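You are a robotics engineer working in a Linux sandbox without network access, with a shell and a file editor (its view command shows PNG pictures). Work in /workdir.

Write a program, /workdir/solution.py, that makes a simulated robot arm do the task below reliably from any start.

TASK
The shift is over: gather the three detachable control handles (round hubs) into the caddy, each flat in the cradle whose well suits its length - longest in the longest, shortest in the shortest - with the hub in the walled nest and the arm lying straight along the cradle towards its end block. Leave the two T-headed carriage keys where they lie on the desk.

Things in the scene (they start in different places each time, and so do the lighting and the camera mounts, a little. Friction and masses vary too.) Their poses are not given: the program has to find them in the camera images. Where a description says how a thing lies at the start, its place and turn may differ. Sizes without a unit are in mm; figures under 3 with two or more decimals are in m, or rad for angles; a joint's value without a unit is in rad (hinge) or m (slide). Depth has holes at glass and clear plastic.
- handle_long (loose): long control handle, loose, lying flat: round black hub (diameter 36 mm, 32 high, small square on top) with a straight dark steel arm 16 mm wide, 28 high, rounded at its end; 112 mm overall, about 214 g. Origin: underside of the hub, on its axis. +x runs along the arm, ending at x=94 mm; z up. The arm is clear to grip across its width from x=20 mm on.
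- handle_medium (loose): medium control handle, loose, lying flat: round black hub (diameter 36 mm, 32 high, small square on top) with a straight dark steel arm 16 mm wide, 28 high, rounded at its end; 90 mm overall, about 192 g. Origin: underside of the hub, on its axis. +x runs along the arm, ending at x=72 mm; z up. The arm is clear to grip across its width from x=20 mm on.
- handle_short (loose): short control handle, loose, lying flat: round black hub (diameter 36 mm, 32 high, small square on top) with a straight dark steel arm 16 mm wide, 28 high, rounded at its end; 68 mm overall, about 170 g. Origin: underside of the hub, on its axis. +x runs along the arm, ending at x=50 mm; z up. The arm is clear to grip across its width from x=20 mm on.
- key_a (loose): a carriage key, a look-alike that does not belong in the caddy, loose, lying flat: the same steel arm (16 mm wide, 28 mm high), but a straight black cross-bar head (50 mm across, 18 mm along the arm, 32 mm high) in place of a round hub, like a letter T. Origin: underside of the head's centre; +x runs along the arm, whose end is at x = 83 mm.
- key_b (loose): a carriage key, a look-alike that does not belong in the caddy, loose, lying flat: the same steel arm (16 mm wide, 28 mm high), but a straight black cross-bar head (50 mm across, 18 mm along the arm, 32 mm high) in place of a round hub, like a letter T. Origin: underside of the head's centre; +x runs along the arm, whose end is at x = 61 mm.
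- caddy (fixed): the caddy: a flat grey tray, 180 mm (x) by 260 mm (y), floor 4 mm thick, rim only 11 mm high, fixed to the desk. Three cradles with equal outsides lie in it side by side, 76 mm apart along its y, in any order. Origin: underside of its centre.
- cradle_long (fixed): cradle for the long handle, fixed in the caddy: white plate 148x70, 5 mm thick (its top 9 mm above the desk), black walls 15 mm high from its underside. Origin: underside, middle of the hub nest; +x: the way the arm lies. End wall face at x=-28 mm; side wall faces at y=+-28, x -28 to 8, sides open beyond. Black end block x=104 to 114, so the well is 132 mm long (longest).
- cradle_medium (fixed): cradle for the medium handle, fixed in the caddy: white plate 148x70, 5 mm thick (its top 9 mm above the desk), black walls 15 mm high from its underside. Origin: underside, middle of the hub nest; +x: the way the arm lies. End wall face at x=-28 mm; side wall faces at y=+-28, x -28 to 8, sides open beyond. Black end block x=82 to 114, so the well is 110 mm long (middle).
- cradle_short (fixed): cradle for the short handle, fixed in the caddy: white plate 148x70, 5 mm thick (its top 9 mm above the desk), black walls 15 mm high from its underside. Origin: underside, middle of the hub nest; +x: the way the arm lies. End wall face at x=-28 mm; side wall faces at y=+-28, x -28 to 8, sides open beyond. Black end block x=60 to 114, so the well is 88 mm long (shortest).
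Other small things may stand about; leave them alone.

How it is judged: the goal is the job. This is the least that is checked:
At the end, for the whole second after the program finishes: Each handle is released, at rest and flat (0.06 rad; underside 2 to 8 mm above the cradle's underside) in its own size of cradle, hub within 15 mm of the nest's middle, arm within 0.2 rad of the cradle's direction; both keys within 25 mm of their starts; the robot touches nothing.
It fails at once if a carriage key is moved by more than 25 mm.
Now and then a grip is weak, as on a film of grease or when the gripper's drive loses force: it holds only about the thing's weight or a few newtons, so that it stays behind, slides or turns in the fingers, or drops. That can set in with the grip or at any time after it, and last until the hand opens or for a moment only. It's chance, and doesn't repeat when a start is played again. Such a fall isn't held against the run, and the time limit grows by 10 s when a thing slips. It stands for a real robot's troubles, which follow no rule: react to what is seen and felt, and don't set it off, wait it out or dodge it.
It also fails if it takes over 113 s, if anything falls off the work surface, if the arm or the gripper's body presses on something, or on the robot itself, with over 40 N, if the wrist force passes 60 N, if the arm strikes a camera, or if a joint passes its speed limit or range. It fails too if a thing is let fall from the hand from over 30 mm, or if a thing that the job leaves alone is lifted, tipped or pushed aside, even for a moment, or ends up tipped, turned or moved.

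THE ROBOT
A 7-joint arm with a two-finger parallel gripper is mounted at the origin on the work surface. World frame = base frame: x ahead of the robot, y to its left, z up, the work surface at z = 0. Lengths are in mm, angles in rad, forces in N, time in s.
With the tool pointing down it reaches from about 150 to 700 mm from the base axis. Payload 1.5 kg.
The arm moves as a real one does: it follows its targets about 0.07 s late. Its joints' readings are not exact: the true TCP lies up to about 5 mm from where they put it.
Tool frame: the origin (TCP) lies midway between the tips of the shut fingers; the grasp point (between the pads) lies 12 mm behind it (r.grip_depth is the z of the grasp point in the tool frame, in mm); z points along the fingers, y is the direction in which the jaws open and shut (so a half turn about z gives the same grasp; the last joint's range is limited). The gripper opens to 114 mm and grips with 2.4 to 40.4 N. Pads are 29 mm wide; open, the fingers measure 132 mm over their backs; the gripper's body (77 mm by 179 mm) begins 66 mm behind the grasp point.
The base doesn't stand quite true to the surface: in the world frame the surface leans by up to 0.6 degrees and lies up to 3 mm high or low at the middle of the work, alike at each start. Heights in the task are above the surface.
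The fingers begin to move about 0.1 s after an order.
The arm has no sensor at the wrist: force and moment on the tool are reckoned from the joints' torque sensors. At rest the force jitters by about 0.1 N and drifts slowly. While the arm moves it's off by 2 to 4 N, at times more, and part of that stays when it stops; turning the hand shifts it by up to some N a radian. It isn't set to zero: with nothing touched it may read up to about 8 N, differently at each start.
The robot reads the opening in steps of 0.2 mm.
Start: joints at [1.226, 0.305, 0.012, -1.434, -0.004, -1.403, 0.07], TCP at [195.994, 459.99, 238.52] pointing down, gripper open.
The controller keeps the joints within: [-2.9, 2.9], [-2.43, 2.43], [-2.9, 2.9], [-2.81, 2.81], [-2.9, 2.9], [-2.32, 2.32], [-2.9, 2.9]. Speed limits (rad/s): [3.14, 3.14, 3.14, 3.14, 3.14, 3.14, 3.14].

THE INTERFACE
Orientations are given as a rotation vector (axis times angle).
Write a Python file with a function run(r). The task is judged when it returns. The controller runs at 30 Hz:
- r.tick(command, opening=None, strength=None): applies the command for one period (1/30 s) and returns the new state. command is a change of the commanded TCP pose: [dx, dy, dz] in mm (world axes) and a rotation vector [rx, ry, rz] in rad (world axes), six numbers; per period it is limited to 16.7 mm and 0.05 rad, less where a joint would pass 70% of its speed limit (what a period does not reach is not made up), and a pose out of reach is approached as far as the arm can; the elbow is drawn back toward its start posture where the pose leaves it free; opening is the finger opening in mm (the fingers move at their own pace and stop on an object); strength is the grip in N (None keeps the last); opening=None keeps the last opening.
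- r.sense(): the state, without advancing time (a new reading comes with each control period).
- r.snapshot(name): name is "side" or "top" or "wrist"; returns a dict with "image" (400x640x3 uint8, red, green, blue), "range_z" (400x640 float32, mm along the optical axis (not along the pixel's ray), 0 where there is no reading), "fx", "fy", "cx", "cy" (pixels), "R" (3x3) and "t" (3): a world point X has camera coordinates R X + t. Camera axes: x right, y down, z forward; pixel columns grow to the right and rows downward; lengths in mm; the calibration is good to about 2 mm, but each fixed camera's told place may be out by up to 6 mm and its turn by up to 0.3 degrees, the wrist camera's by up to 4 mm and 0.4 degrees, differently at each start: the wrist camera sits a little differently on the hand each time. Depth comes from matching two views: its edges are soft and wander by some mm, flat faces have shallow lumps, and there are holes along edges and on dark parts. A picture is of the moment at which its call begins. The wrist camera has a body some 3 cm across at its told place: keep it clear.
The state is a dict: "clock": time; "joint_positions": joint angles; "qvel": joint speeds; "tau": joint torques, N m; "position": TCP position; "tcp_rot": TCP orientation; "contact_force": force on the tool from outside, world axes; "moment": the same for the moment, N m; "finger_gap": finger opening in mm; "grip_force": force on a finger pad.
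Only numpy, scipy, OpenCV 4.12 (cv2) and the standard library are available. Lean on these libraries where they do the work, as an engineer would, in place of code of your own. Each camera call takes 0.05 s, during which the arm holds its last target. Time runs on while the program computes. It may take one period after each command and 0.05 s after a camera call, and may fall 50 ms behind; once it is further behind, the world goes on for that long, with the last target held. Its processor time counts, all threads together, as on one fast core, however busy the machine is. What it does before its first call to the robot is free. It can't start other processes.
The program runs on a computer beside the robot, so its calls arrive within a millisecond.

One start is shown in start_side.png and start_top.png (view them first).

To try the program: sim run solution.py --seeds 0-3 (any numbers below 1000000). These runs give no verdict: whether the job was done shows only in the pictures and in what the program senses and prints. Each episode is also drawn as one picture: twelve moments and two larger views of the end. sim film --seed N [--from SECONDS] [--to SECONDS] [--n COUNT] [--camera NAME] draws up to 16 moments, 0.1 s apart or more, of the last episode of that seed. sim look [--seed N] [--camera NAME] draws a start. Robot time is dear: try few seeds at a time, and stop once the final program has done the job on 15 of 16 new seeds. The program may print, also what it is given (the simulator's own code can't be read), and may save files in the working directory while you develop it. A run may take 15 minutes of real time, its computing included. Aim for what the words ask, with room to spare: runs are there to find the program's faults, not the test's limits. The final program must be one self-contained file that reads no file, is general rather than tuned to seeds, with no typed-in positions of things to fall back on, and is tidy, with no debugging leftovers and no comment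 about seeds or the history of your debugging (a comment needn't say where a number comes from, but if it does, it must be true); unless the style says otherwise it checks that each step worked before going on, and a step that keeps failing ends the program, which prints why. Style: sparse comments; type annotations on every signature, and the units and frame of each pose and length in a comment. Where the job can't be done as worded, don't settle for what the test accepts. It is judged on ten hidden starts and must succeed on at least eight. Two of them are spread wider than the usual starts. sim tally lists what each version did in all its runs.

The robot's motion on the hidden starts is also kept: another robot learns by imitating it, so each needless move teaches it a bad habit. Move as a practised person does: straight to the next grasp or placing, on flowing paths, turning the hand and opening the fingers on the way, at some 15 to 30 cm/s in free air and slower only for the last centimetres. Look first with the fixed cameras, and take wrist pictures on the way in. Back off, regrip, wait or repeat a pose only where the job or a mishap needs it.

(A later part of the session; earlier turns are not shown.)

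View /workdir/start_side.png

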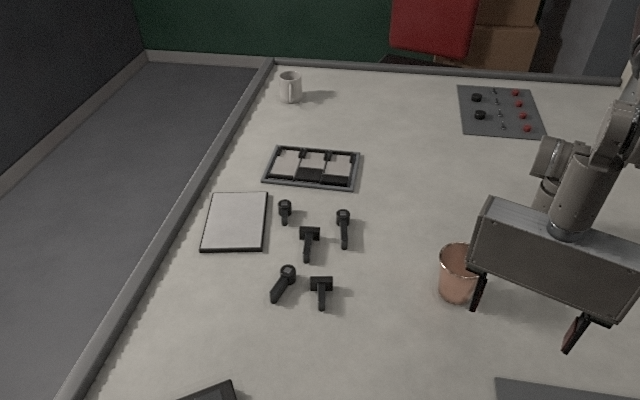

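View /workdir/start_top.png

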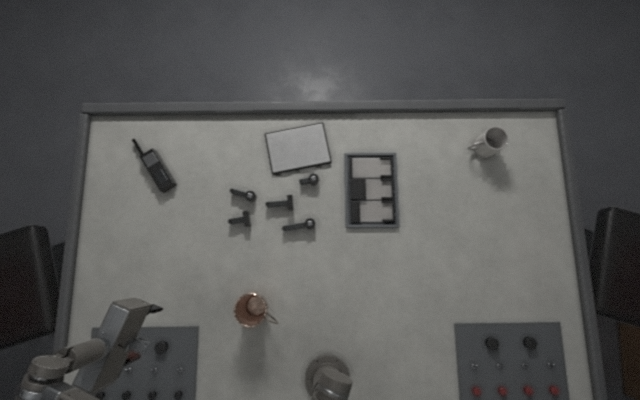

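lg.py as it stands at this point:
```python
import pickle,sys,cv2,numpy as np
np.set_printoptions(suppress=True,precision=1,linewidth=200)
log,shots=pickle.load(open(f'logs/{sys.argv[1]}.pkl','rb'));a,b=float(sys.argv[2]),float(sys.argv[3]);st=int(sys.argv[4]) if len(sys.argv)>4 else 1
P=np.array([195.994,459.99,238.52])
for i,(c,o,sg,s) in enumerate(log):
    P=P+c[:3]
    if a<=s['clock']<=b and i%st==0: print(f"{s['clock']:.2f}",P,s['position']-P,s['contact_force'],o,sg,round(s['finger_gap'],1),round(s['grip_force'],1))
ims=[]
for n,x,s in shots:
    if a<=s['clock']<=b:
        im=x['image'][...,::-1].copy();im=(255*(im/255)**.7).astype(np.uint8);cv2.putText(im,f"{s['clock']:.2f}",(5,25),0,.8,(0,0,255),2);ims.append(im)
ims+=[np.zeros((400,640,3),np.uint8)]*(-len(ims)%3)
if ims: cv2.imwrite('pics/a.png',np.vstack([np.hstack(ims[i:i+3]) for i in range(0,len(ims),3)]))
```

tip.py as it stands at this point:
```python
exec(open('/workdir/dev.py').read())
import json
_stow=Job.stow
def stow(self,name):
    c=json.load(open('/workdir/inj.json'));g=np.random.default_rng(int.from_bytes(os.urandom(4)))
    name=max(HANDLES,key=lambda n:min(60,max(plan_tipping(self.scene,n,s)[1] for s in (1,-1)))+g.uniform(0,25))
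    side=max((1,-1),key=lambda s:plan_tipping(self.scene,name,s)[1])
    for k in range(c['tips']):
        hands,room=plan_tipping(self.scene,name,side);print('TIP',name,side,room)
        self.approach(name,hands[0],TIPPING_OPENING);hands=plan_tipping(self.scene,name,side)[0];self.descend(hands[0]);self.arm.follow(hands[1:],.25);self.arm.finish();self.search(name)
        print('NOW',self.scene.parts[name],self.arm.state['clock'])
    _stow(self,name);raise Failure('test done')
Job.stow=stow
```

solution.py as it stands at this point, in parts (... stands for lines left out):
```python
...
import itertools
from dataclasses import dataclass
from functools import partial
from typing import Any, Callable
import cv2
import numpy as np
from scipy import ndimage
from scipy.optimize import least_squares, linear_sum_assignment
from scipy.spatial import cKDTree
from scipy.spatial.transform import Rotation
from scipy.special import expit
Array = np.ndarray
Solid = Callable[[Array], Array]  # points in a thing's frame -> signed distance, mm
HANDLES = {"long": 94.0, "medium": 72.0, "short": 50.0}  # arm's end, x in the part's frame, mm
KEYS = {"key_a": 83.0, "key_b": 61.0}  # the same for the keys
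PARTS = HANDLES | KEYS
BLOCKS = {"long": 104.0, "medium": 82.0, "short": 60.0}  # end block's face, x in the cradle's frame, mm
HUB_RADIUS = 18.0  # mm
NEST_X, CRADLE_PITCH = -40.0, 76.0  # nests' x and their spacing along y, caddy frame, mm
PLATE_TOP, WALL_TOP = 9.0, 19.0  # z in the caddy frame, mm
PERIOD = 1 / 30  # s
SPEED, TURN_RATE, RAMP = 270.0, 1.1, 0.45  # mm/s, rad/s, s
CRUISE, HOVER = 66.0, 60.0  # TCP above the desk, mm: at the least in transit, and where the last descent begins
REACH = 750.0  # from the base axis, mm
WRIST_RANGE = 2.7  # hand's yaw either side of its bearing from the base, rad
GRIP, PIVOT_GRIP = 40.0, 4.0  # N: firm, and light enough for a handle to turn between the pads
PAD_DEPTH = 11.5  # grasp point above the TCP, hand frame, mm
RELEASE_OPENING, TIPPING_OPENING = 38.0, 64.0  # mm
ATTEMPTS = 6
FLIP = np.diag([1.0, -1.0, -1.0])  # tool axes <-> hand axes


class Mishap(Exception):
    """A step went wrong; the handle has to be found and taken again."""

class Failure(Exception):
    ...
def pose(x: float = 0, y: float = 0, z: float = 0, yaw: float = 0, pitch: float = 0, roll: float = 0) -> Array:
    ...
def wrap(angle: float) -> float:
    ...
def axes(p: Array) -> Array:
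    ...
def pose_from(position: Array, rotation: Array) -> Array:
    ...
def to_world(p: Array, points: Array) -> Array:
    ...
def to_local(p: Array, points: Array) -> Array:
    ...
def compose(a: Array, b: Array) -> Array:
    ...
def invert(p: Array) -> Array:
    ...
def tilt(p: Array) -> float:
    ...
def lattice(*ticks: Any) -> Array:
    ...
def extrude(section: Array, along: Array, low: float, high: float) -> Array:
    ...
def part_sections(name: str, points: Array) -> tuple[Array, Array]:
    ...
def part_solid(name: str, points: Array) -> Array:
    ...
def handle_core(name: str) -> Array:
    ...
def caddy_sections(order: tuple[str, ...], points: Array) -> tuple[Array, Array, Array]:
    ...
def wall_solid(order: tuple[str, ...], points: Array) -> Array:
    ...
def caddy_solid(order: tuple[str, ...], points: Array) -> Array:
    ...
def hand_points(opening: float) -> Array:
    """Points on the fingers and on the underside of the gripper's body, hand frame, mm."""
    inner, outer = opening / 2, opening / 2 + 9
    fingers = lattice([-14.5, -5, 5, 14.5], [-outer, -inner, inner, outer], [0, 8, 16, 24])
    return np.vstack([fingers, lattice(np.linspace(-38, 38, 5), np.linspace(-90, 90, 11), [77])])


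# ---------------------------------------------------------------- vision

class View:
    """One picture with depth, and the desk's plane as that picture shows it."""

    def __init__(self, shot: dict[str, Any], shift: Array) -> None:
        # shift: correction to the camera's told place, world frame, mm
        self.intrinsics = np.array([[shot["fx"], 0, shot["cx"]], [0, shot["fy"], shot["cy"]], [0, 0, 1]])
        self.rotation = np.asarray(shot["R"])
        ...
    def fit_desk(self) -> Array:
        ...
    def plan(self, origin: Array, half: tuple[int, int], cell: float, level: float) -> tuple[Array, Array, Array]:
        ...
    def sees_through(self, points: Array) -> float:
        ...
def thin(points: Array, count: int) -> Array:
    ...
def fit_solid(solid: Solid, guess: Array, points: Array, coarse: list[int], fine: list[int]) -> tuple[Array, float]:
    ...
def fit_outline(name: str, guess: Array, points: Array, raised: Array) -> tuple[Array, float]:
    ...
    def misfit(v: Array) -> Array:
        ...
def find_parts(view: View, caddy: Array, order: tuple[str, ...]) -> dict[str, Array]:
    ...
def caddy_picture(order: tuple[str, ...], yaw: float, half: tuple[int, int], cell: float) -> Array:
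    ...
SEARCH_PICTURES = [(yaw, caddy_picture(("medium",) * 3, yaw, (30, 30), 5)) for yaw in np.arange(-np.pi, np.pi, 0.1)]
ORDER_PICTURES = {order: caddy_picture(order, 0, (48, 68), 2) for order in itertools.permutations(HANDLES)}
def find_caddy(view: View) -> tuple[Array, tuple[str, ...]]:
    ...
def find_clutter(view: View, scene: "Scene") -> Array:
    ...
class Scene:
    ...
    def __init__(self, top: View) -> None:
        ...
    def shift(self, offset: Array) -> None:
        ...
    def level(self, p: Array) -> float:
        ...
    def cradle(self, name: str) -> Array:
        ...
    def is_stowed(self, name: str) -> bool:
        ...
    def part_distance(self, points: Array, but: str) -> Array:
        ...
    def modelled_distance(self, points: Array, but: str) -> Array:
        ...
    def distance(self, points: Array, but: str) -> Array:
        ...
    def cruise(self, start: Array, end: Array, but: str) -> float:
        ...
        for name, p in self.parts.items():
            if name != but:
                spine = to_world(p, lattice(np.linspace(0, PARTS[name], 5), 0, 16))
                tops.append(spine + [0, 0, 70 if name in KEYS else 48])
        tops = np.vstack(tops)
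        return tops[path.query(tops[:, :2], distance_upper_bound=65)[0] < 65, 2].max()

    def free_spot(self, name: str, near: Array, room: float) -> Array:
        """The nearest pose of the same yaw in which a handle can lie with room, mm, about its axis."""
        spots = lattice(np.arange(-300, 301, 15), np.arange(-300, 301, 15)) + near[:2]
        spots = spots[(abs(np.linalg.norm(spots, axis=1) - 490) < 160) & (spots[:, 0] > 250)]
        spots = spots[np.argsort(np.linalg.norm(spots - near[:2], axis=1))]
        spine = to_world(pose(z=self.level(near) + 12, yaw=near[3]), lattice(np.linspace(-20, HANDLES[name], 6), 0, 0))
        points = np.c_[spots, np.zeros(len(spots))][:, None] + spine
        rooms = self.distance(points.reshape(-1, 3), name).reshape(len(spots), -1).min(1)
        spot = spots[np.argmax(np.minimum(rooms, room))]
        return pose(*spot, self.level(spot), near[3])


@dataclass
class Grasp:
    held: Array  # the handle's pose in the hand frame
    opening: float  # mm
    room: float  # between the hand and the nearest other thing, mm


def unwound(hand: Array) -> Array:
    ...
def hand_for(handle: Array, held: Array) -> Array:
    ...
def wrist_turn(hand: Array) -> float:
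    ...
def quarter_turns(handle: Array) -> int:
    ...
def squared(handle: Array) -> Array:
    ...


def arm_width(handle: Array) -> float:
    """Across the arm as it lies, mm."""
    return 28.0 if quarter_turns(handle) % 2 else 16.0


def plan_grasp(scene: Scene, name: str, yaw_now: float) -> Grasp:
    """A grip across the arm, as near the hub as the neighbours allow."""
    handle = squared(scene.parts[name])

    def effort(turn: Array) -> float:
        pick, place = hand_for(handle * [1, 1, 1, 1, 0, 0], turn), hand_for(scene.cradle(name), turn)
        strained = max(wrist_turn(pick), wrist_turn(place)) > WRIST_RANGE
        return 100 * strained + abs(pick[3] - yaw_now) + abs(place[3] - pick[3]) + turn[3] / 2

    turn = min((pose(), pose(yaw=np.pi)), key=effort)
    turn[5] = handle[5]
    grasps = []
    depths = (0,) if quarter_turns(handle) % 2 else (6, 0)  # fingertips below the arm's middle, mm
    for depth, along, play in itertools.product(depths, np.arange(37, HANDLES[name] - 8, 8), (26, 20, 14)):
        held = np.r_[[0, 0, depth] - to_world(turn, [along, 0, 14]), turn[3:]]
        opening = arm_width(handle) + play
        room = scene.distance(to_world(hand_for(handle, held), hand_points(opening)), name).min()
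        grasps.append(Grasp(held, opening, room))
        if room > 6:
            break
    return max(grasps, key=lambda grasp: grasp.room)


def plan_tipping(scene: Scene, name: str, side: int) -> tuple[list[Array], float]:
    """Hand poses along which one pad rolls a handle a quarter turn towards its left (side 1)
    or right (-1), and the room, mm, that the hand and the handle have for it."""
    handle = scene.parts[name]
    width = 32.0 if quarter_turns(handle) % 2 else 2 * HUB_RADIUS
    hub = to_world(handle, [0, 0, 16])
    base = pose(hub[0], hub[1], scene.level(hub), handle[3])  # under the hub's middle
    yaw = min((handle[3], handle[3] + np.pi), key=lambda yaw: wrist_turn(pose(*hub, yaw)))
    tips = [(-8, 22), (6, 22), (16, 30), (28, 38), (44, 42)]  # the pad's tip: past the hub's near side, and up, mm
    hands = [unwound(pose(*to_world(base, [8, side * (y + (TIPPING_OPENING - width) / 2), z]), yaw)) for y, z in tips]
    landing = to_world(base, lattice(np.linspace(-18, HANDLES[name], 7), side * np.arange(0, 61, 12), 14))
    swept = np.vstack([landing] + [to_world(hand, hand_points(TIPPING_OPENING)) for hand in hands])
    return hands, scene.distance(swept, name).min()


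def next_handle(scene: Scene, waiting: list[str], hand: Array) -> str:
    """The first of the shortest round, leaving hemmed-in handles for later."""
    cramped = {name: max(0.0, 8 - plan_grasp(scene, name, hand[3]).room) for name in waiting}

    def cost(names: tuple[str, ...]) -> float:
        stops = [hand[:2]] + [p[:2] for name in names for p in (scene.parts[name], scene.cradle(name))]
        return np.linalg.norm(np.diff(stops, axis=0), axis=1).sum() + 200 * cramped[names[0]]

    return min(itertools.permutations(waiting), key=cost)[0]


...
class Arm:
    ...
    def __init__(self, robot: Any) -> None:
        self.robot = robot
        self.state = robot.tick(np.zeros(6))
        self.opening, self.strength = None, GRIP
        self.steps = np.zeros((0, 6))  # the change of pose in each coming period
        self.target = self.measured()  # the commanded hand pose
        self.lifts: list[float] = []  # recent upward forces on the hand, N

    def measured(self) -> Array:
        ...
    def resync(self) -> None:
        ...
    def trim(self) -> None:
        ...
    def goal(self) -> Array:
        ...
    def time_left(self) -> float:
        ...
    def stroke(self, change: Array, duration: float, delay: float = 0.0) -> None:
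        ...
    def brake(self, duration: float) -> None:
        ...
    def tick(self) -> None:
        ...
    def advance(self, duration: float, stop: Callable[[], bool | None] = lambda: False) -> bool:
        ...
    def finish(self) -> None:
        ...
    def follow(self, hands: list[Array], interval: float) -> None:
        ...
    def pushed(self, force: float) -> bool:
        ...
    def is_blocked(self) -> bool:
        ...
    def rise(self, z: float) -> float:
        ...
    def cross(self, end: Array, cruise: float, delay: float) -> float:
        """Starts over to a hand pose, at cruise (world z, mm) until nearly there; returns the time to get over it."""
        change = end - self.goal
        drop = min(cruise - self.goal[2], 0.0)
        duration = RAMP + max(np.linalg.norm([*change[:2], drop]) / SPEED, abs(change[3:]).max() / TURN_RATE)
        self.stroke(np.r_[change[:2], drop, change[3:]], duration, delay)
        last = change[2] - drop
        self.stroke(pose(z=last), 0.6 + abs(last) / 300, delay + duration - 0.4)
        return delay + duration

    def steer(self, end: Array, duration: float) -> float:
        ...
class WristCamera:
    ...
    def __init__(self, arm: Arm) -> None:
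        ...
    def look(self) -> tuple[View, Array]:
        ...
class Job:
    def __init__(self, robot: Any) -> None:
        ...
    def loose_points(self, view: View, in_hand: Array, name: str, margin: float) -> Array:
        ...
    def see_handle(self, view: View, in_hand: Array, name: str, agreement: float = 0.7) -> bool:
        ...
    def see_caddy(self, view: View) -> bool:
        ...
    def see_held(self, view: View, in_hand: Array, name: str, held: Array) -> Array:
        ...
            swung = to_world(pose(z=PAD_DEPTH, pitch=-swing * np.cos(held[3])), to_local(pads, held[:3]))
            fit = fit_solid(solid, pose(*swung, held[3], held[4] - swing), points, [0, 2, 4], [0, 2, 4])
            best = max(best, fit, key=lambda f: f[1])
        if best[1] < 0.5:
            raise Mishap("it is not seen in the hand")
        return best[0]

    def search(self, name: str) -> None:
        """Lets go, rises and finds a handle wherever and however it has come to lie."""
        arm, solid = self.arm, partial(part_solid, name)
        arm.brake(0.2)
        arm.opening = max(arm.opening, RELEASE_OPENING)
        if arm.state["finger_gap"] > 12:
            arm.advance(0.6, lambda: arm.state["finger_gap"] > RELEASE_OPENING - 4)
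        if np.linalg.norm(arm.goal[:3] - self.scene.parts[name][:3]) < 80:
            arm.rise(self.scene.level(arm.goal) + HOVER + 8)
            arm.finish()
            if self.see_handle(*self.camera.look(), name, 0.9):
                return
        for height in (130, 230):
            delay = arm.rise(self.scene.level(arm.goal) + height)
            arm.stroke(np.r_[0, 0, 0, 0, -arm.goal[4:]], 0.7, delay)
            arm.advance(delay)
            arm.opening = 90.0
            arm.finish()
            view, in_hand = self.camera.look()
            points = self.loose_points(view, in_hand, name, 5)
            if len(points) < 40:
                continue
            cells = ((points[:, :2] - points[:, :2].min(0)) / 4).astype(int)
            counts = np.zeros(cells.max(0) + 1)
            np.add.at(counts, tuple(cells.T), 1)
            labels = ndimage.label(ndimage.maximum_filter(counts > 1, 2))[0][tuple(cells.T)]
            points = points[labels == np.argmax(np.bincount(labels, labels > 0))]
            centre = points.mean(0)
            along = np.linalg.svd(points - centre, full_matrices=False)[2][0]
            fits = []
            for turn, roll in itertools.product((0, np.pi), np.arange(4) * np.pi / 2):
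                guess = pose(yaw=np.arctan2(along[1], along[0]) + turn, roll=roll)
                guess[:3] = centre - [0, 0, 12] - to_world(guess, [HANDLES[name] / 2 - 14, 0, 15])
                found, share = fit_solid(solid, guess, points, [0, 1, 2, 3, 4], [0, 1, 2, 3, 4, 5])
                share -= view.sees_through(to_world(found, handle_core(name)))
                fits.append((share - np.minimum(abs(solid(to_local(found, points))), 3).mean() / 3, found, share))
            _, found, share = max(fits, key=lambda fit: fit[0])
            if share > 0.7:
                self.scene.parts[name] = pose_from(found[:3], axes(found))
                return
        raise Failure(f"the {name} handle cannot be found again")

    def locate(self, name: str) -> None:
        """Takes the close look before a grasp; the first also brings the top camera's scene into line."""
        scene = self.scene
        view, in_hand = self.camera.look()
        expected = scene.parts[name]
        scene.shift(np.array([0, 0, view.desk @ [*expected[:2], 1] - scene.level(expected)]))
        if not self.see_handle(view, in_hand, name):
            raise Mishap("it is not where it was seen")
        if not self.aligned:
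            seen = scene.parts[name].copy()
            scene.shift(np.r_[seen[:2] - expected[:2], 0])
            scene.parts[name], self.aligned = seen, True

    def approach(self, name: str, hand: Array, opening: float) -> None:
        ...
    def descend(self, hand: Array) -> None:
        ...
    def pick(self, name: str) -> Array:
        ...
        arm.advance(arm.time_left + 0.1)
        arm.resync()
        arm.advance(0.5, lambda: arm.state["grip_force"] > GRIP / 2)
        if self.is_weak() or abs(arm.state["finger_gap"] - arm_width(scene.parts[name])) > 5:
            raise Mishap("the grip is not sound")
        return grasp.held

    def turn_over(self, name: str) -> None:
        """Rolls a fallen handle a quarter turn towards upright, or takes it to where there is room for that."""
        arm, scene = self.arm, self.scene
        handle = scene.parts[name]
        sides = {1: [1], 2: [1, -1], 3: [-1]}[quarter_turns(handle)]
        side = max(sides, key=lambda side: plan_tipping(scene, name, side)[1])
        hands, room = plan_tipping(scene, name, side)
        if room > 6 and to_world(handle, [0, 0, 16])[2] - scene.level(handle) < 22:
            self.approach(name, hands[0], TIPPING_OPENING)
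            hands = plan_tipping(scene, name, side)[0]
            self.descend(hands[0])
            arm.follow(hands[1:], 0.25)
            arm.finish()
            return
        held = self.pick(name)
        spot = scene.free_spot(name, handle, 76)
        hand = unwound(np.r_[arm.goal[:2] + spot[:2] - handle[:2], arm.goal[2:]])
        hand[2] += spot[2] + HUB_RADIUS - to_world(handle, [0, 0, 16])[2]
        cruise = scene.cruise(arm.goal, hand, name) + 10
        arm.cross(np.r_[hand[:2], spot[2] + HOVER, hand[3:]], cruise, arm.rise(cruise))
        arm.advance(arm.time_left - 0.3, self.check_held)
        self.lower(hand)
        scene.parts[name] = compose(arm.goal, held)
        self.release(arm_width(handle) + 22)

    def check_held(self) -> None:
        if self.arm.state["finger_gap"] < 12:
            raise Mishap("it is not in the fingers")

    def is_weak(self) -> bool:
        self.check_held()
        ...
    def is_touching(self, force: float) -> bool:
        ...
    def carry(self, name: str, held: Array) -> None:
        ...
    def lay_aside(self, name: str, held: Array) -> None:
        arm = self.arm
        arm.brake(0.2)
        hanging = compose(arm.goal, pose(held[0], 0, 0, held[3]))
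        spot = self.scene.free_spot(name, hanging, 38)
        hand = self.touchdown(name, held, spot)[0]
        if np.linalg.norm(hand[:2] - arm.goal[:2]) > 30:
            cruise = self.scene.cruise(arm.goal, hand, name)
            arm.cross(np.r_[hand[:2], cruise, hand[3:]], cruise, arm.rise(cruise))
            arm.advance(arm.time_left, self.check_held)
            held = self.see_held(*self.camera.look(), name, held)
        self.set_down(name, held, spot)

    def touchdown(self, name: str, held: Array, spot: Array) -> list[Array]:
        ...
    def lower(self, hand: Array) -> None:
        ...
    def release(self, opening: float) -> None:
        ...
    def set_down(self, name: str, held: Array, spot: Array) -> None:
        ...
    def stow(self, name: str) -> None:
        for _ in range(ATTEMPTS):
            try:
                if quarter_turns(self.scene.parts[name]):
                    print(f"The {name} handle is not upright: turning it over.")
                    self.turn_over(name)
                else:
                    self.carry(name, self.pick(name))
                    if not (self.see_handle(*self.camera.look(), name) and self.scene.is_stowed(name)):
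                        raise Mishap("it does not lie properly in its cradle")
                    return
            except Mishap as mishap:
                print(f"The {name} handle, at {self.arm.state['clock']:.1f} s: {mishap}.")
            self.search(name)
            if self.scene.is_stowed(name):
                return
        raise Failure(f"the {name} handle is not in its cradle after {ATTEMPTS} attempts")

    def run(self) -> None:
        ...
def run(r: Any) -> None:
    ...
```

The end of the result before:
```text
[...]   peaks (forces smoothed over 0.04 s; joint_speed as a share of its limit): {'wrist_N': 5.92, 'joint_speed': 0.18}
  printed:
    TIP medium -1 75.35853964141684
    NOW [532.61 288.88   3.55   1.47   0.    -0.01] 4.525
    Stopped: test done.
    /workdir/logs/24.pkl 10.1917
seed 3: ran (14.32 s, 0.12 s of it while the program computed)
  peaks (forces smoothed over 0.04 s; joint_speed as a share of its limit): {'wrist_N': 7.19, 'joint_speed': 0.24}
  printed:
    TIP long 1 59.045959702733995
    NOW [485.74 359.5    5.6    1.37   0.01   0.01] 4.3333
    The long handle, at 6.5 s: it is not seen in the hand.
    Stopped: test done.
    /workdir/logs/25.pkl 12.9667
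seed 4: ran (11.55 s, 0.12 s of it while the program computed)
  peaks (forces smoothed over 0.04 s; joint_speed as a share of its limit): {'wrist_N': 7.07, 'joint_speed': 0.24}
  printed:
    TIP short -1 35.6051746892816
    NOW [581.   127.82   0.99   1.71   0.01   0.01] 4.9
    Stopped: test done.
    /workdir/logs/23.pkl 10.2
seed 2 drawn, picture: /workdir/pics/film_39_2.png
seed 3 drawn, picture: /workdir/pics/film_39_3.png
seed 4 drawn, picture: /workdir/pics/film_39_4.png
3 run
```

```bash
cd /workdir; python3 lg.py 25 5.9 7 2; sim film --seed 2 --from 2.6 --to 4.1 --n 16 --camera wrist
```

View /workdir/pics/part_3_2.png

View /workdir/pics/a.png

```text
5.93 [491.5 395.3  15.5] [ 0.5  0.6 -0.1] [2.1 0.  0.3] 0.0 40.0 20.5 0.0
6.00 [491.5 395.3  15.5] [ 0.7  0.5 -0.2] [2.1 1.2 0.1] 0.0 40.0 15.8 40.0
6.07 [491.5 395.3  16. ] [ 0.7  0.5 -0.6] [1.9 1.4 1.6] 0.0 40.0 15.8 40.0
6.13 [491.5 395.3  19.3] [ 0.6  0.5 -3.9] [2.4 2.3 0.9] 0.0 40.0 15.8 40.0
6.20 [491.5 395.3  27.1] [ -1.7  -1.2 -11.5] [ 2.5 -0.2 -2.6] 0.0 40.0 15.8 22.5
6.27 [491.5 395.3  39.3] [ -5.9  -4.2 -19.2] [ 1.5  0.7 -4.1] 0.0 40.0 15.8 20.1
6.38 [491.5 395.3  53.1] [ -2.7  -2.3 -12.2] [2.7 0.3 1.6] 0.0 40.0 4.2 0.0
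6.45 [491.5 395.3  58. ] [-1.4 -0.7 -8.8] [0.8 0.3 0.5] 0.0 40.0 1.0 0.0
6.57 [491.5 395.3  58.2] [-0.4 -0.3 -1.3] [0.5 1.3 1.6] 38.0 40.0 0.5 0.0
6.63 [491.5 395.3  60. ] [-0.2 -0.1 -2.7] [1.4 2.  0.8] 38.0 40.0 1.8 0.0
6.70 [491.5 395.3  63.6] [-1.3 -1.2 -4.9] [1.  0.5 0.3] 38.0 40.0 7.5 0.0
6.77 [491.5 395.3  67.9] [-1.3 -1.3 -5.6] [1.4 0.1 0.3] 38.0 40.0 14.5 0.0
6.83 [491.5 395.3  71.5] [-0.5 -0.6 -4.4] [-1.2 -0.2 -0.2] 38.0 40.0 22.0 0.0
6.90 [491.5 395.3  73.2] [ 0.5  0.2 -2. ] [0.8 1.  0.3] 38.0 40.0 29.5 0.0
6.97 [491.5 395.3  73.5] [ 0.9  0.6 -0. ] [-0.2  0.4 -0.2] 38.0 40.0 35.7 0.0
picture: /workdir/pics/part_3_2.png
```

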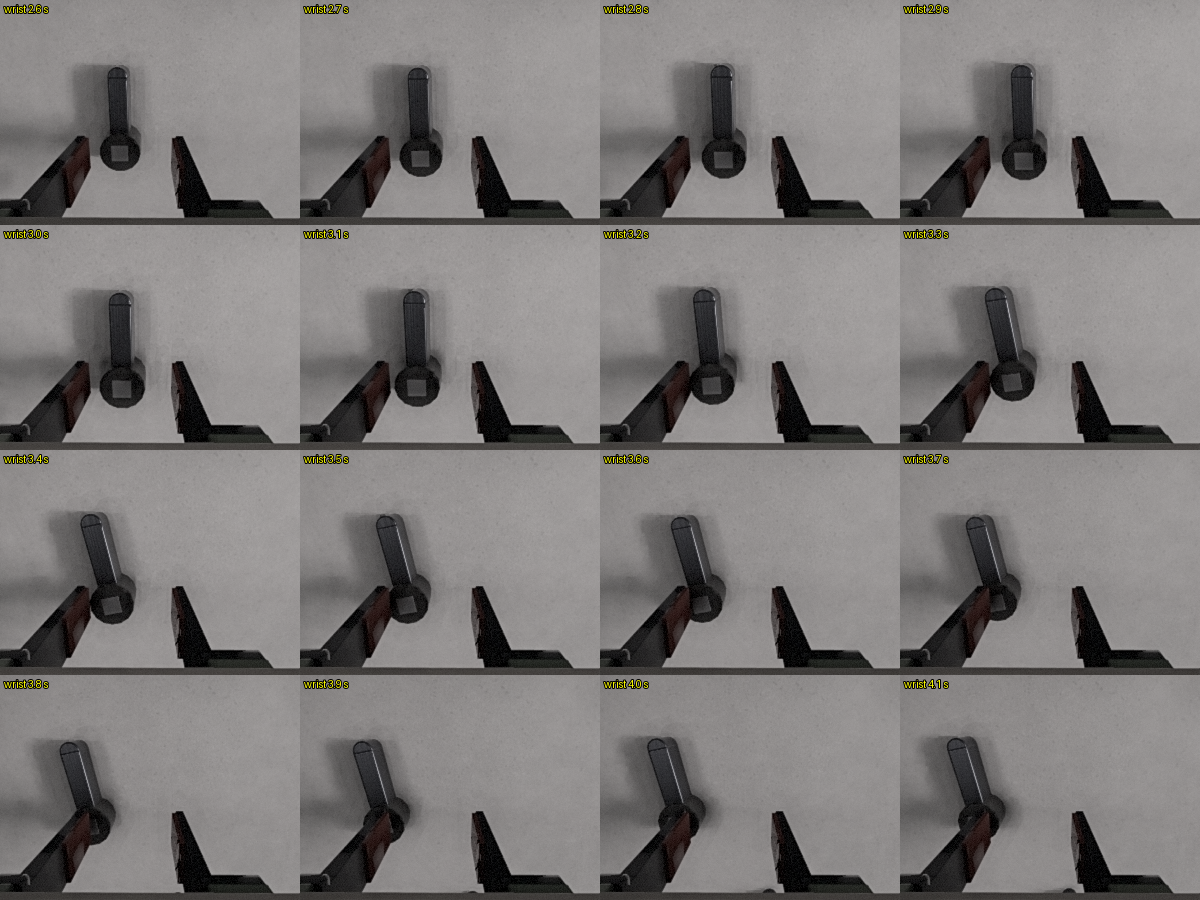

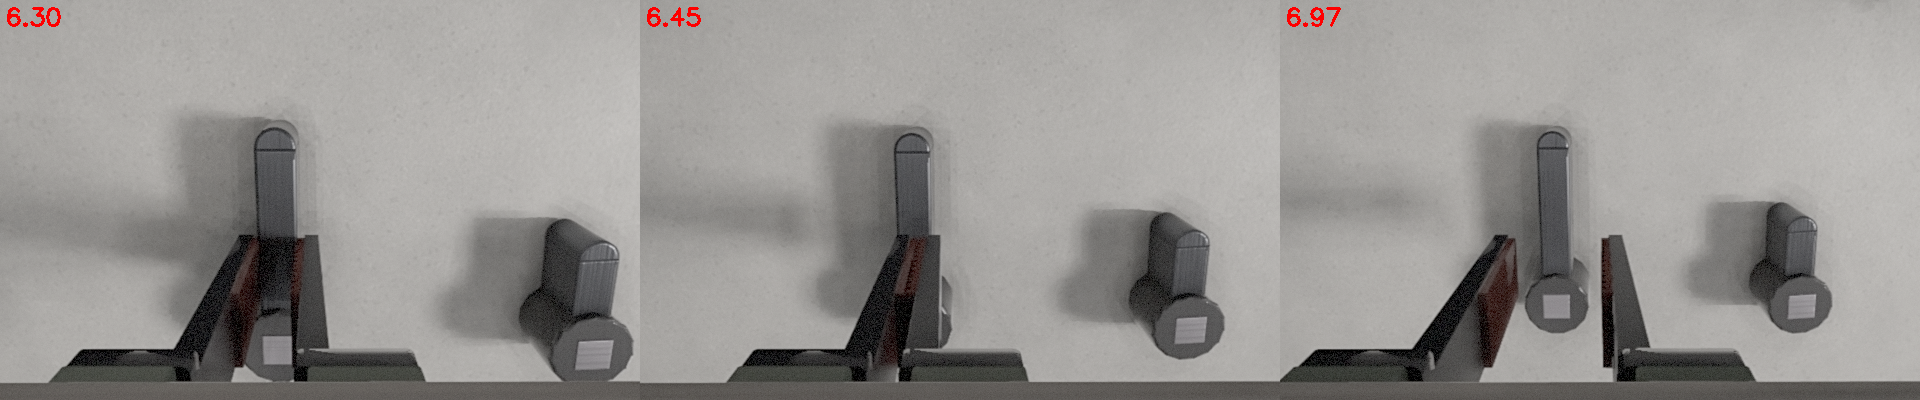

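```bash
cd /workdir; python3 - <<'E'
s=open('solution.py').read()
def rep(a,b):
    global s
    assert s.count(a)==1,(a,s.count(a));s=s.replace(a,b)
def sect(a,b,new):
    global s
    i=s.index(a);j=s.index(b,i);s=s[:i]+new+s[j:]
rep("RELEASE_OPENING, TIPPING_OPENING = 38.0, 64.0  # mm","RELEASE_OPENING = 38.0  # mm\nLEAN, TIPPING_ROLL = 0.65, 0.89  # the hand's pitch as it takes a fallen handle, and its roll as it lets go, rad")
sect('''    """Points on the fingers and on the underside''','''

# ---------------------------------------------------------------- vision''','''    """Points on the fingers and on the gripper's body, hand frame, mm."""
    inner, outer = opening / 2, opening / 2 + 9
    return np.vstack([lattice([-14.5, -5, 5, 14.5], [-outer, -inner, inner, outer], [0, 8, 16, 24]),
                      lattice(np.linspace(-38, 38, 5), np.linspace(-90, 90, 11), 77),
                      lattice([-38, 0, 38], [-90, 90], [100, 125, 150])])
''')
sect("    def free_spot","@dataclass",'''    def free_spot(self, name: str, near: Array, shape: Array, room: float) -> Array:
        """The nearest point on the desk about which a shape (offsets in world axes, mm) has room, mm."""
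        spots = lattice(np.arange(-300, 301, 20), np.arange(-300, 301, 20)) + near[:2]
        spots = spots[(abs(np.linalg.norm(spots, axis=1) - 490) < 150) & (spots[:, 0] > 300)]
        spots = spots[np.argsort(np.linalg.norm(spots - near[:2], axis=1))]
        for spot in np.c_[spots, spots @ self.desk[:2] + self.desk[2]]:
            if self.distance(spot + shape, name).min() > room:
                return spot
        raise Failure(f"there is no room on the desk to put the {name} handle down")


''')
sect("def plan_grasp","def next_handle",'''def plan_grasp(scene: Scene, name: str, yaw_now: float) -> Grasp:
    """A grip across the arm, as near the hub as the neighbours allow. A fallen handle is taken
    with the hand leaning, so that its hub hangs low once the hand is straight."""
    handle = squared(scene.parts[name])
    fallen, length = quarter_turns(handle) > 0, HANDLES[name]

    def effort(turn: float) -> float:
        pick, place = unwound(handle + pose(yaw=turn)), unwound(scene.cradle(name) + pose(yaw=turn))
        if fallen:
            return wrist_turn(pick)
        strained = max(wrist_turn(pick), wrist_turn(place)) > WRIST_RANGE
        return 100 * strained + abs(pick[3] - yaw_now) + abs(place[3] - pick[3]) + turn / 2

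    turn = min((0.0, np.pi), key=effort)
    attitude = pose(yaw=handle[3] + turn, pitch=(LEAN if fallen else handle[4]) * np.cos(turn))
    places = np.arange(min(length - 15, 57), 30, -11) if fallen else np.arange(37, length - 8, 8)
    grasps = []
    for depth, along, play in itertools.product((2,) if fallen else (6, 0), places, (26, 20, 14)):
        hand = attitude + pose(*to_world(handle, [along, 0, 14])) - pose(z=depth)
        hand[2] = max(hand[2], scene.level(hand) + 4 + 14.5 * abs(np.sin(hand[4])))
        opening = arm_width(handle) + play
        room = scene.distance(to_world(hand, hand_points(opening)), name).min()
        grasps.append(Grasp(compose(invert(hand), handle), opening, room))
        if room > 6:
            break
    return max(grasps, key=lambda grasp: grasp.room)


def plan_tipping(scene: Scene, name: str, held: Array, opening: float) -> Array:
    """A hand pose, rolled so far that the held handle, its hub on free desk, tips over when let go."""
    here = scene.parts[name]
    attitudes = [pose(yaw=np.arctan2(here[1], here[0]), roll=roll) for roll in (TIPPING_ROLL, -TIPPING_ROLL)]
    hand = min(attitudes, key=lambda attitude: tilt(compose(attitude, held)))
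    handle = compose(hand, held)
    angles, heights = lattice(np.linspace(0, 2 * np.pi, 36), [0, 32]).T
    rims = np.c_[HUB_RADIUS * np.cos(angles), HUB_RADIUS * np.sin(angles), heights]
    hand[2] = -to_world(handle, rims)[:, 2].min()
    landing = lattice(np.linspace(-35, HANDLES[name], 8), np.linspace(-45, 45, 7), 10)
    shape = np.vstack([to_world(hand, hand_points(opening)), to_world(pose(*handle[:2], 0, handle[3]), landing)])
    return hand + pose(*scene.free_spot(name, here, shape, 12))


''')
rep("abs(change[3:]).max() / TURN_RATE","np.linalg.norm(change[3:]) / TURN_RATE")
rep("arm.stroke(np.r_[0, 0, 0, 0, -arm.goal[4:]], 0.7, delay)","arm.stroke(np.r_[0, 0, 0, 0, -arm.goal[4:]], RAMP + tilt(arm.goal) / TURN_RATE, delay)")
sect("    def turn_over","    def check_held",'''    def turn_over(self, name: str) -> None:
        """Rolls a fallen handle a quarter turn towards upright."""
        arm, scene = self.arm, self.scene
        opening = arm_width(scene.parts[name]) + 16
        hand = plan_tipping(scene, name, self.pick(name), opening)
        cruise = scene.cruise(arm.goal, hand, name) + 25
        arm.cross(hand + pose(z=35), cruise, arm.rise(cruise))
        arm.advance(arm.time_left - 0.3, self.check_held)
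        self.lower(hand)
        self.release(opening)
        back = axes(arm.goal)[:, 2] * 45
        arm.stroke(pose(*back), 0.7)
        away = np.r_[-back[:2], scene.level(hand) + LOOK_HEIGHTS[0] - arm.goal[2], 0, 0, -arm.goal[5]]
        arm.stroke(away * [0, 0, 1, 0, 0, 0], 0.9, 0.45)
        arm.stroke(away * [1, 1, 0, 1, 1, 1], 1.3, 0.7)
        arm.advance(1.0)
        arm.opening = LOOK_OPENING
        arm.finish()

''')
rep("for height in (130, 230):","for height in LOOK_HEIGHTS:")
rep("arm.opening = 90.0","arm.opening = LOOK_OPENING")
rep("ATTEMPTS = 6","LOOK_HEIGHTS, LOOK_OPENING = (130.0, 230.0), 100.0  # TCP above the desk and finger opening in a search, mm\nATTEMPTS = 6")
rep("        spot = self.scene.free_spot(name, hanging, 38)\n","""        spine = to_world(pose(z=12, yaw=hanging[3]), lattice(np.linspace(-25, HANDLES[name], 8), 0, 0))
        spot = pose(*self.scene.free_spot(name, hanging, spine, 38), hanging[3])
""")
sect("    def search(self","            view, in_hand = self.camera.look()\n            points = self.loose",'''    def back_off(self) -> None:
        arm = self.arm
        arm.brake(0.2)
        if arm.opening < RELEASE_OPENING:
            if arm.state["finger_gap"] > 12:
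                self.release(arm.state["finger_gap"] + 22)
            arm.opening = max(arm.opening, RELEASE_OPENING)

    def search(self, name: str) -> None:
        """Rises until it finds a handle, wherever and however it has come to lie."""
        arm, solid = self.arm, partial(part_solid, name)
        if np.linalg.norm(arm.goal[:3] - self.scene.parts[name][:3]) < 80:
            arm.rise(self.scene.level(arm.goal) + HOVER + 8)
            arm.finish()
            if self.see_handle(*self.camera.look(), name, 0.9):
                return
        for height in LOOK_HEIGHTS:
            delay = arm.rise(self.scene.level(arm.goal) + height)
            if tilt(arm.goal) > 0.1:
                arm.stroke(np.r_[0, 0, 0, 0, -arm.goal[4:]], RAMP + tilt(arm.goal) / TURN_RATE, delay)
            arm.advance(delay)
            arm.opening = LOOK_OPENING
            arm.finish()
''')
rep('''{mishap}.")
''','''{mishap}.")
                self.back_off()
''')
rep("self.opening, self.strength = None, GRIP",'self.opening, self.strength = self.state["finger_gap"], GRIP')
open('solution.py','w').write(s)
E
cat > tip.py <<'E'
exec(open('/workdir/dev.py').read())
import json
_stow=Job.stow;_q=quarter_turns;_pg=plan_grasp;_s=Job.search
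def search(self,name): _s(self,name);print('NOW',self.scene.parts[name],self.arm.state['clock'])
Job.search=search
def stow(self,name):
    global quarter_turns
    g=np.random.default_rng(int.from_bytes(os.urandom(4)));name=str(g.choice(list(HANDLES)))
    print('TIP',name)
    quarter_turns=lambda h:_q(h) or 4
    self.turn_over(name);quarter_turns=_q;self.search(name)
    _stow(self,name);raise Failure('test done')
Job.stow=stow
E
sim run tip.py --seeds 2-4 | grep -v '   fit'
```

```text
seed 2: ran (15.15 s, 0.12 s of it while the program computed)
  peaks (forces smoothed over 0.04 s; joint_speed as a share of its limit): {'wrist_N': 7.68, 'joint_speed': 0.39}
  printed:
    TIP long
    NOW [383.9  249.81   3.99   1.57   0.01  -0.02] 7.7
    Stopped: test done.
    /workdir/logs/27.pkl 13.8
seed 3: ran (17.55 s, 0.12 s of it while the program computed)
  peaks (forces smoothed over 0.04 s; joint_speed as a share of its limit): {'wrist_N': 8.85, 'joint_speed': 0.44}
  printed:
    TIP medium
    NOW [449.09 136.21   6.3    2.63   0.     0.  ] 9.0333
    Stopped: test done.
    /workdir/logs/26.pkl 16.2
seed 4: ran (22.77 s, 0.11 s of it while the program computed)
  peaks (forces smoothed over 0.04 s; joint_speed as a share of its limit): {'wrist_N': 5.81, 'joint_speed': 0.4}
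  printed:
    TIP medium
    NOW [481.9   24.9   18.56  -0.7    0.15   1.58] 8.925
    The medium handle is not upright: turning it over.
    NOW [433.24   7.99   0.85   0.47   0.    -0.  ] 16.325
    Stopped: test done.
    /workdir/logs/28.pkl 21.425
seed 2 drawn, picture: /workdir/pics/film_42_2.png
seed 3 drawn, picture: /workdir/pics/film_42_3.png
seed 4 drawn, picture: /workdir/pics/film_42_4.png
3 run
```

```bash
cd /workdir; python3 lg.py 28 12.5 16.4 3; sim film --seed 4 --from 10 --to 16 --n 16 --camera side;  sim film --seed 4 --from 13.2 --to 15.6 --n 16 --camera wrist
```

View /workdir/pics/part_4_4.png

View /workdir/pics/part_5_4.png

```text
12.59 [492.4  12.1  93.3] [-0.3  4.2 -3.4] [-2.   7.3 -4.2] 0.0 40.0 27.5 40.0
12.69 [489.7  16.1  93.3] [-0.8  4.1 -3.7] [-4.2  5.4 -3.4] 0.0 40.0 27.5 40.0
12.79 [486.9  20.   93.3] [-1.2  3.9 -4. ] [-3.4  5.  -4.1] 0.0 40.0 27.5 40.0
12.89 [484.4  23.5  93. ] [-2.   4.3 -4.1] [-2.8  6.8 -5.2] 0.0 40.0 27.5 40.0
12.99 [482.8  25.8  90.9] [-3.   5.6 -3.2] [-3.2  4.6 -6.6] 0.0 40.0 27.5 40.0
13.09 [482.1  26.9  86.9] [-3.2  6.7  0.2] [-3.8  5.2 -4.7] 0.0 40.0 27.5 40.0
13.19 [482.   27.   82.5] [-2.2  6.   1.7] [-3.7  6.5 -3.8] 0.0 40.0 27.5 40.0
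13.29 [482.   27.   78.3] [-1.1  3.   2.8] [-2.3  5.8 -4.8] 0.0 40.0 27.5 40.0
13.39 [482.   27.   72.2] [-0.5  0.7  4.3] [-2.5  5.7 -4.6] 0.0 40.0 27.5 40.0
13.49 [482.   27.   63.5] [-0.1 -1.3  6. ] [-3.3  4.8 -5. ] 0.0 40.0 27.5 40.0
13.59 [482.   27.   54.4] [-0.2 -1.5  5.7] [-3.4  5.9 -4.9] 0.0 40.0 27.5 40.0
13.69 [482.   27.   47.9] [-0.3 -0.6  3.5] [-3.5  6.  -6.1] 0.0 40.0 27.5 40.0
13.79 [482.   27.   44.3] [-0.2 -0.3  1.8] [-3.5  5.4 -6.2] 0.0 40.0 27.5 40.0
13.89 [482.   27.   41.9] [ 0.3 -0.2  1.6] [-3.5  5.5 -5.7] 0.0 40.0 27.5 40.0
13.99 [482.  27.  40.] [ 0.4 -0.7  2.4] [-2.   5.2 -3.5] 0.0 40.0 27.5 40.0
14.09 [482.   27.   39.5] [ 0.4 -0.8  2.2] [-3.1  4.5 -0.1] 44.0 40.0 27.5 40.0
14.19 [482.   27.   41.6] [-0.1 -0.4 -0.5] [-2.8  4.8 -3.1] 44.0 40.0 28.9 0.4
14.29 [482.   27.   41.6] [-0.9 -0.2 -0.7] [-3.6  4.4 -4.3] 44.0 40.0 38.0 0.2
14.39 [482.   27.2  41.8] [-1.1 -0.5 -0.8] [-3.9  5.9 -4.2] 44.0 40.0 43.2 0.3
14.49 [481.8  29.8  43.8] [-1.  -3.  -2.5] [-3.6  6.2 -4.5] 44.0 40.0 43.8 0.3
14.59 [481.5  36.5  49.3] [-0.9 -6.6 -5.4] [-3.4  3.4 -3.7] 44.0 40.0 44.0 0.3
14.69 [481.   46.1  57.1] [-0.5 -9.2 -6.6] [-3.3  3.9 -3.7] 44.0 40.0 44.0 0.0
14.79 [480.5  55.1  64.4] [ 0.2 -7.9 -5.4] [-3.5  4.5 -3.4] 44.0 40.0 44.0 0.0
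14.89 [480.2  60.5  69.3] [ 0.3 -2.8 -3.4] [-3.8  4.6 -3.9] 44.0 40.0 44.0 0.0
14.99 [480.1  61.9  74. ] [-0.1  1.7 -3.8] [-4.2  5.5 -3.9] 44.0 40.0 44.0 0.0
15.09 [480.1  61.9  82.1] [-0.7  2.5 -6.7] [-3.3  2.4 -5.4] 44.0 40.0 44.0 0.0
15.19 [480.1  61.2  94.2] [-0.8  2.8 -9.4] [-2.6  5.7 -4. ] 44.0 40.0 44.0 0.0
15.29 [480.2  59.3 108. ] [ -1.    4.3 -10.3] [-3.8  6.  -4.3] 44.0 40.0 44.0 0.0
15.39 [480.4  56.  120.1] [ 0.2  4.4 -7.3] [-5.2  4.9 -3.8] 100.0 40.0 44.0 0.0
15.49 [480.6  52.  128.2] [ 0.9  4.3 -3.1] [-3.8  4.1 -3.3] 100.0 40.0 47.9 0.0
15.59 [480.9  47.9 131.8] [1.1 3.4 0.9] [-3.7  5.4 -1.2] 100.0 40.0 58.0 0.0
15.69 [481.1  43.8 132.3] [0.9 2.9 3. ] [-4.9  5.5 -1.4] 100.0 40.0 69.3 0.0
15.79 [481.3  39.7 132.3] [0.6 2.5 3.3] [-3.8  4.8 -0.3] 100.0 40.0 80.5 0.0
15.89 [481.5  35.6 132.3] [0.4 2.1 3.3] [-3.4  5.3 -1.5] 100.0 40.0 91.8 0.0
15.99 [481.7  31.7 132.3] [0.3 1.4 3.2] [-2.9  4.9 -1.7] 100.0 40.0 98.9 0.0
16.09 [481.9  28.9 132.3] [-0.8 -3.   2.5] [-2.3  3.2 -2.8] 100.0 40.0 99.9 0.0
16.19 [482.   27.4 132.3] [-2.8 -7.8  1.7] [-4.9  3.5 -2. ] 100.0 40.0 99.9 0.0
16.29 [482.   27.  132.3] [-3.5 -7.1  1.2] [-5.   2.  -2.5] 100.0 40.0 99.9 0.0
picture: /workdir/pics/part_4_4.png
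picture: /workdir/pics/part_5_4.png
```

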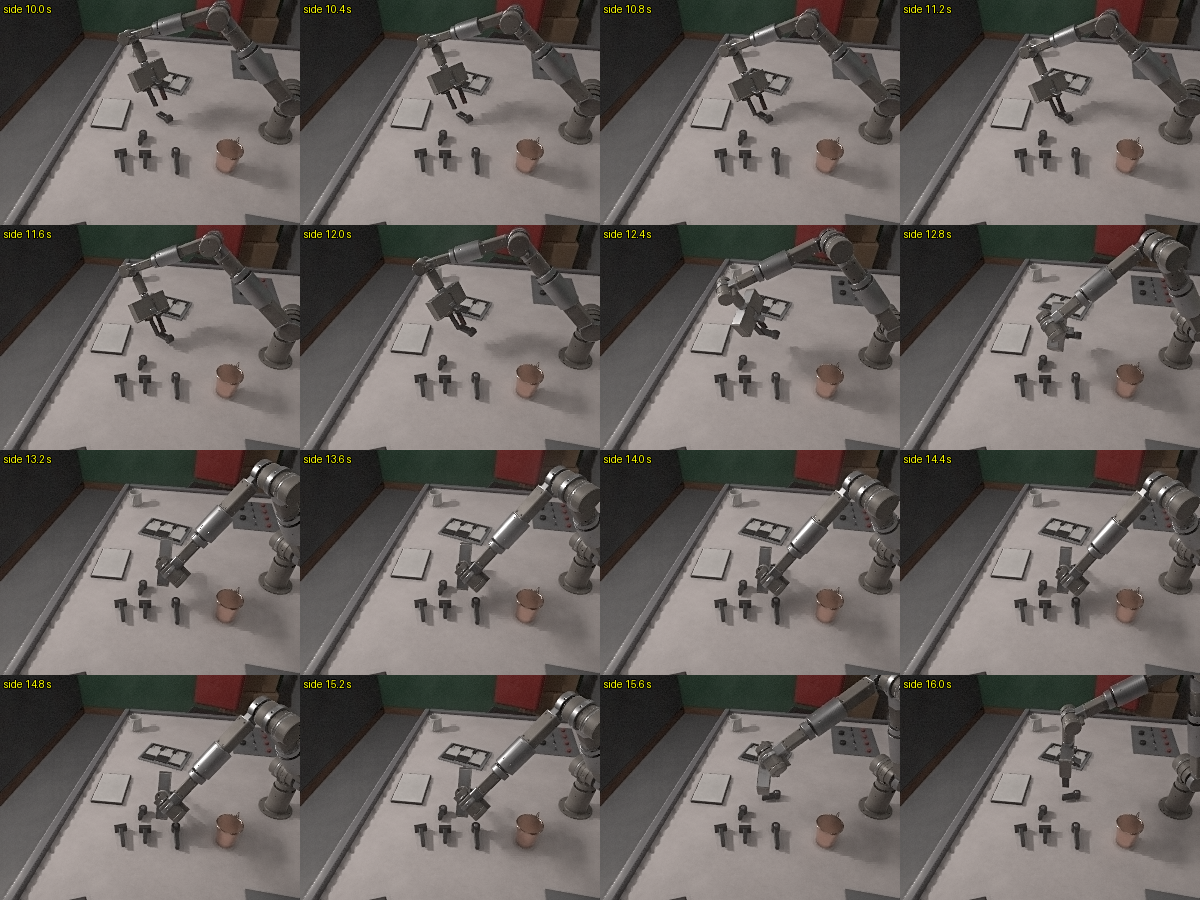

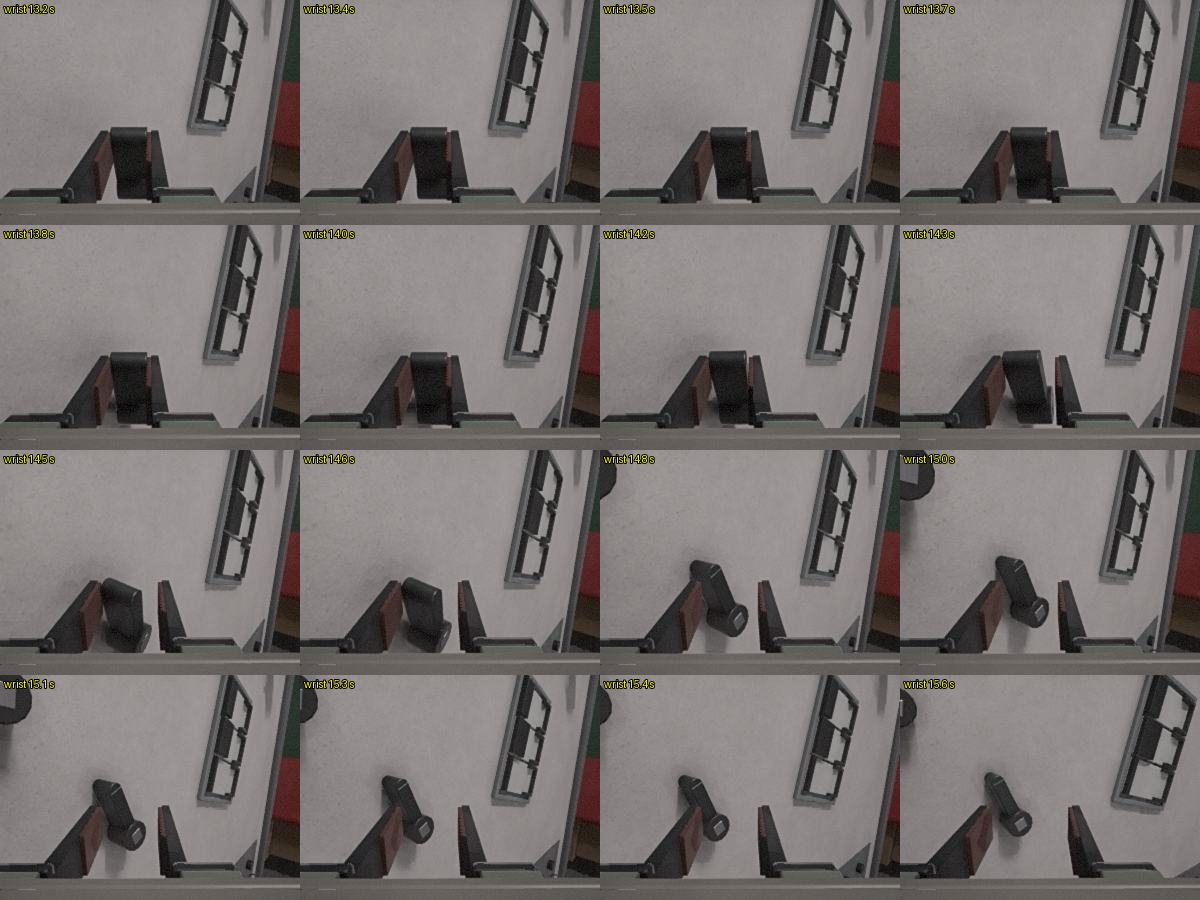

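```bash
cd /workdir; cat > tip.py <<'E'
exec(open('/workdir/dev.py').read())
import json
_stow=Job.stow;_q=quarter_turns;_s=Job.search;_c=compose;_t=tilt
def search(self,name): _s(self,name);print('NOW',self.scene.parts[name],self.arm.state['clock'])
Job.search=search
def stow(self,name):
    global quarter_turns,LEAN,tilt
    c=json.load(open('/workdir/inj.json'));name=c['name'];L=LEAN
    for k in range(4):
        q=_q(self.scene.parts[name])
        if q in c['want']: break
        quarter_turns=lambda h:_q(h) or 4
        if q==0: LEAN=.35
        else:
            _p=globals()['plan_tipping']
            def pt(*a):
                global tilt
                tilt=lambda p:-_t(p)
                try: return _p(*a)
                finally: tilt=_t
            globals()['plan_tipping']=pt
        self.turn_over(name);quarter_turns=_q;LEAN=L
        if q: globals()['plan_tipping']=_p
        self.search(name)
    print('--- recover');_stow(self,name);raise Failure('test done')
Job.stow=stow
E
echo '{"name":"short","want":[1,3]}' > inj.json; sim run tip.py --seeds 5-6 | grep -v '   fit'; echo '{"name":"long","want":[2]}' > inj.json; sim run tip.py --seeds 7-8 | grep -v '   fit'
```

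```text
seed 5: ran (36.32 s, 0.12 s of it while the program computed)
  peaks (forces smoothed over 0.04 s; joint_speed as a share of its limit): {'wrist_N': 6.4, 'joint_speed': 0.43}
  printed:
    NOW [387.45 346.28   2.34   0.13   0.     0.  ] 8.6333
    NOW [353.36 334.13   2.31   0.41   0.     0.  ] 15.5667
    NOW [316.53 343.91   2.49   0.35   0.01  -0.01] 22.3667
    NOW [278.86 353.34   2.4    0.43   0.01  -0.  ] 29.3
    --- recover
    Stopped: test done.
    /workdir/logs/30.pkl 34.9667
seed 6: ran (24.27 s, 0.17 s of it while the program computed)
  peaks (forces smoothed over 0.04 s; joint_speed as a share of its limit): {'wrist_N': 20.68, 'joint_speed': 0.7}
  printed:
    NOW [462.95 346.44  25.45   0.41   0.23   1.58] 7.6917
    --- recover
    The short handle is not upright: turning it over.
    The short handle, at 10.2 s: it is not in the fingers.
    NOW [465.82 349.5   24.88   0.34   0.24   1.56] 10.45
    The short handle is not upright: turning it over.
    NOW [436.1  328.3    7.9    1.08   0.01  -0.01] 17.05
    Stopped: test done.
    /workdir/logs/29.pkl 22.9167
seed 5 drawn, picture: /workdir/pics/film_44_5.png
seed 6 drawn, picture: /workdir/pics/film_44_6.png
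2 run
seed 7: ran (37.08 s, 0.12 s of it while the program computed)
  peaks (forces smoothed over 0.04 s; joint_speed as a share of its limit): {'wrist_N': 4.8, 'joint_speed': 0.44}
  printed:
    NOW [354.32 284.63   5.96  -0.03   0.    -0.  ] 8.2667
    NOW [303.3  304.01   5.94   0.18   0.    -0.01] 15.3
    NOW [285.96 340.92   5.82   0.31   0.    -0.01] 22.3667
    NOW [252.45 371.61   5.73   0.39   0.01  -0.01] 29.3667
    --- recover
    Stopped: test done.
    /workdir/logs/31.pkl 35.7333
seed 8: ran (36.81 s, 0.11 s of it while the program computed)
  peaks (forces smoothed over 0.04 s; joint_speed as a share of its limit): {'wrist_N': 4.92, 'joint_speed': 0.42}
  printed:
    NOW [520.53 277.11   5.24  -0.07  -0.    -0.01] 8.7583
    NOW [466.11 289.36   5.21   0.03  -0.     0.01] 15.7917
    NOW [446.75 318.95   5.21   0.07  -0.    -0.02] 22.7583
    NOW [429.21 365.78   5.06   0.15  -0.     0.  ] 29.7583
    --- recover
    Stopped: test done.
    /workdir/logs/32.pkl 35.4583
seed 7 drawn, picture: /workdir/pics/film_46_7.png
seed 8 drawn, picture: /workdir/pics/film_46_8.png
2 run
```

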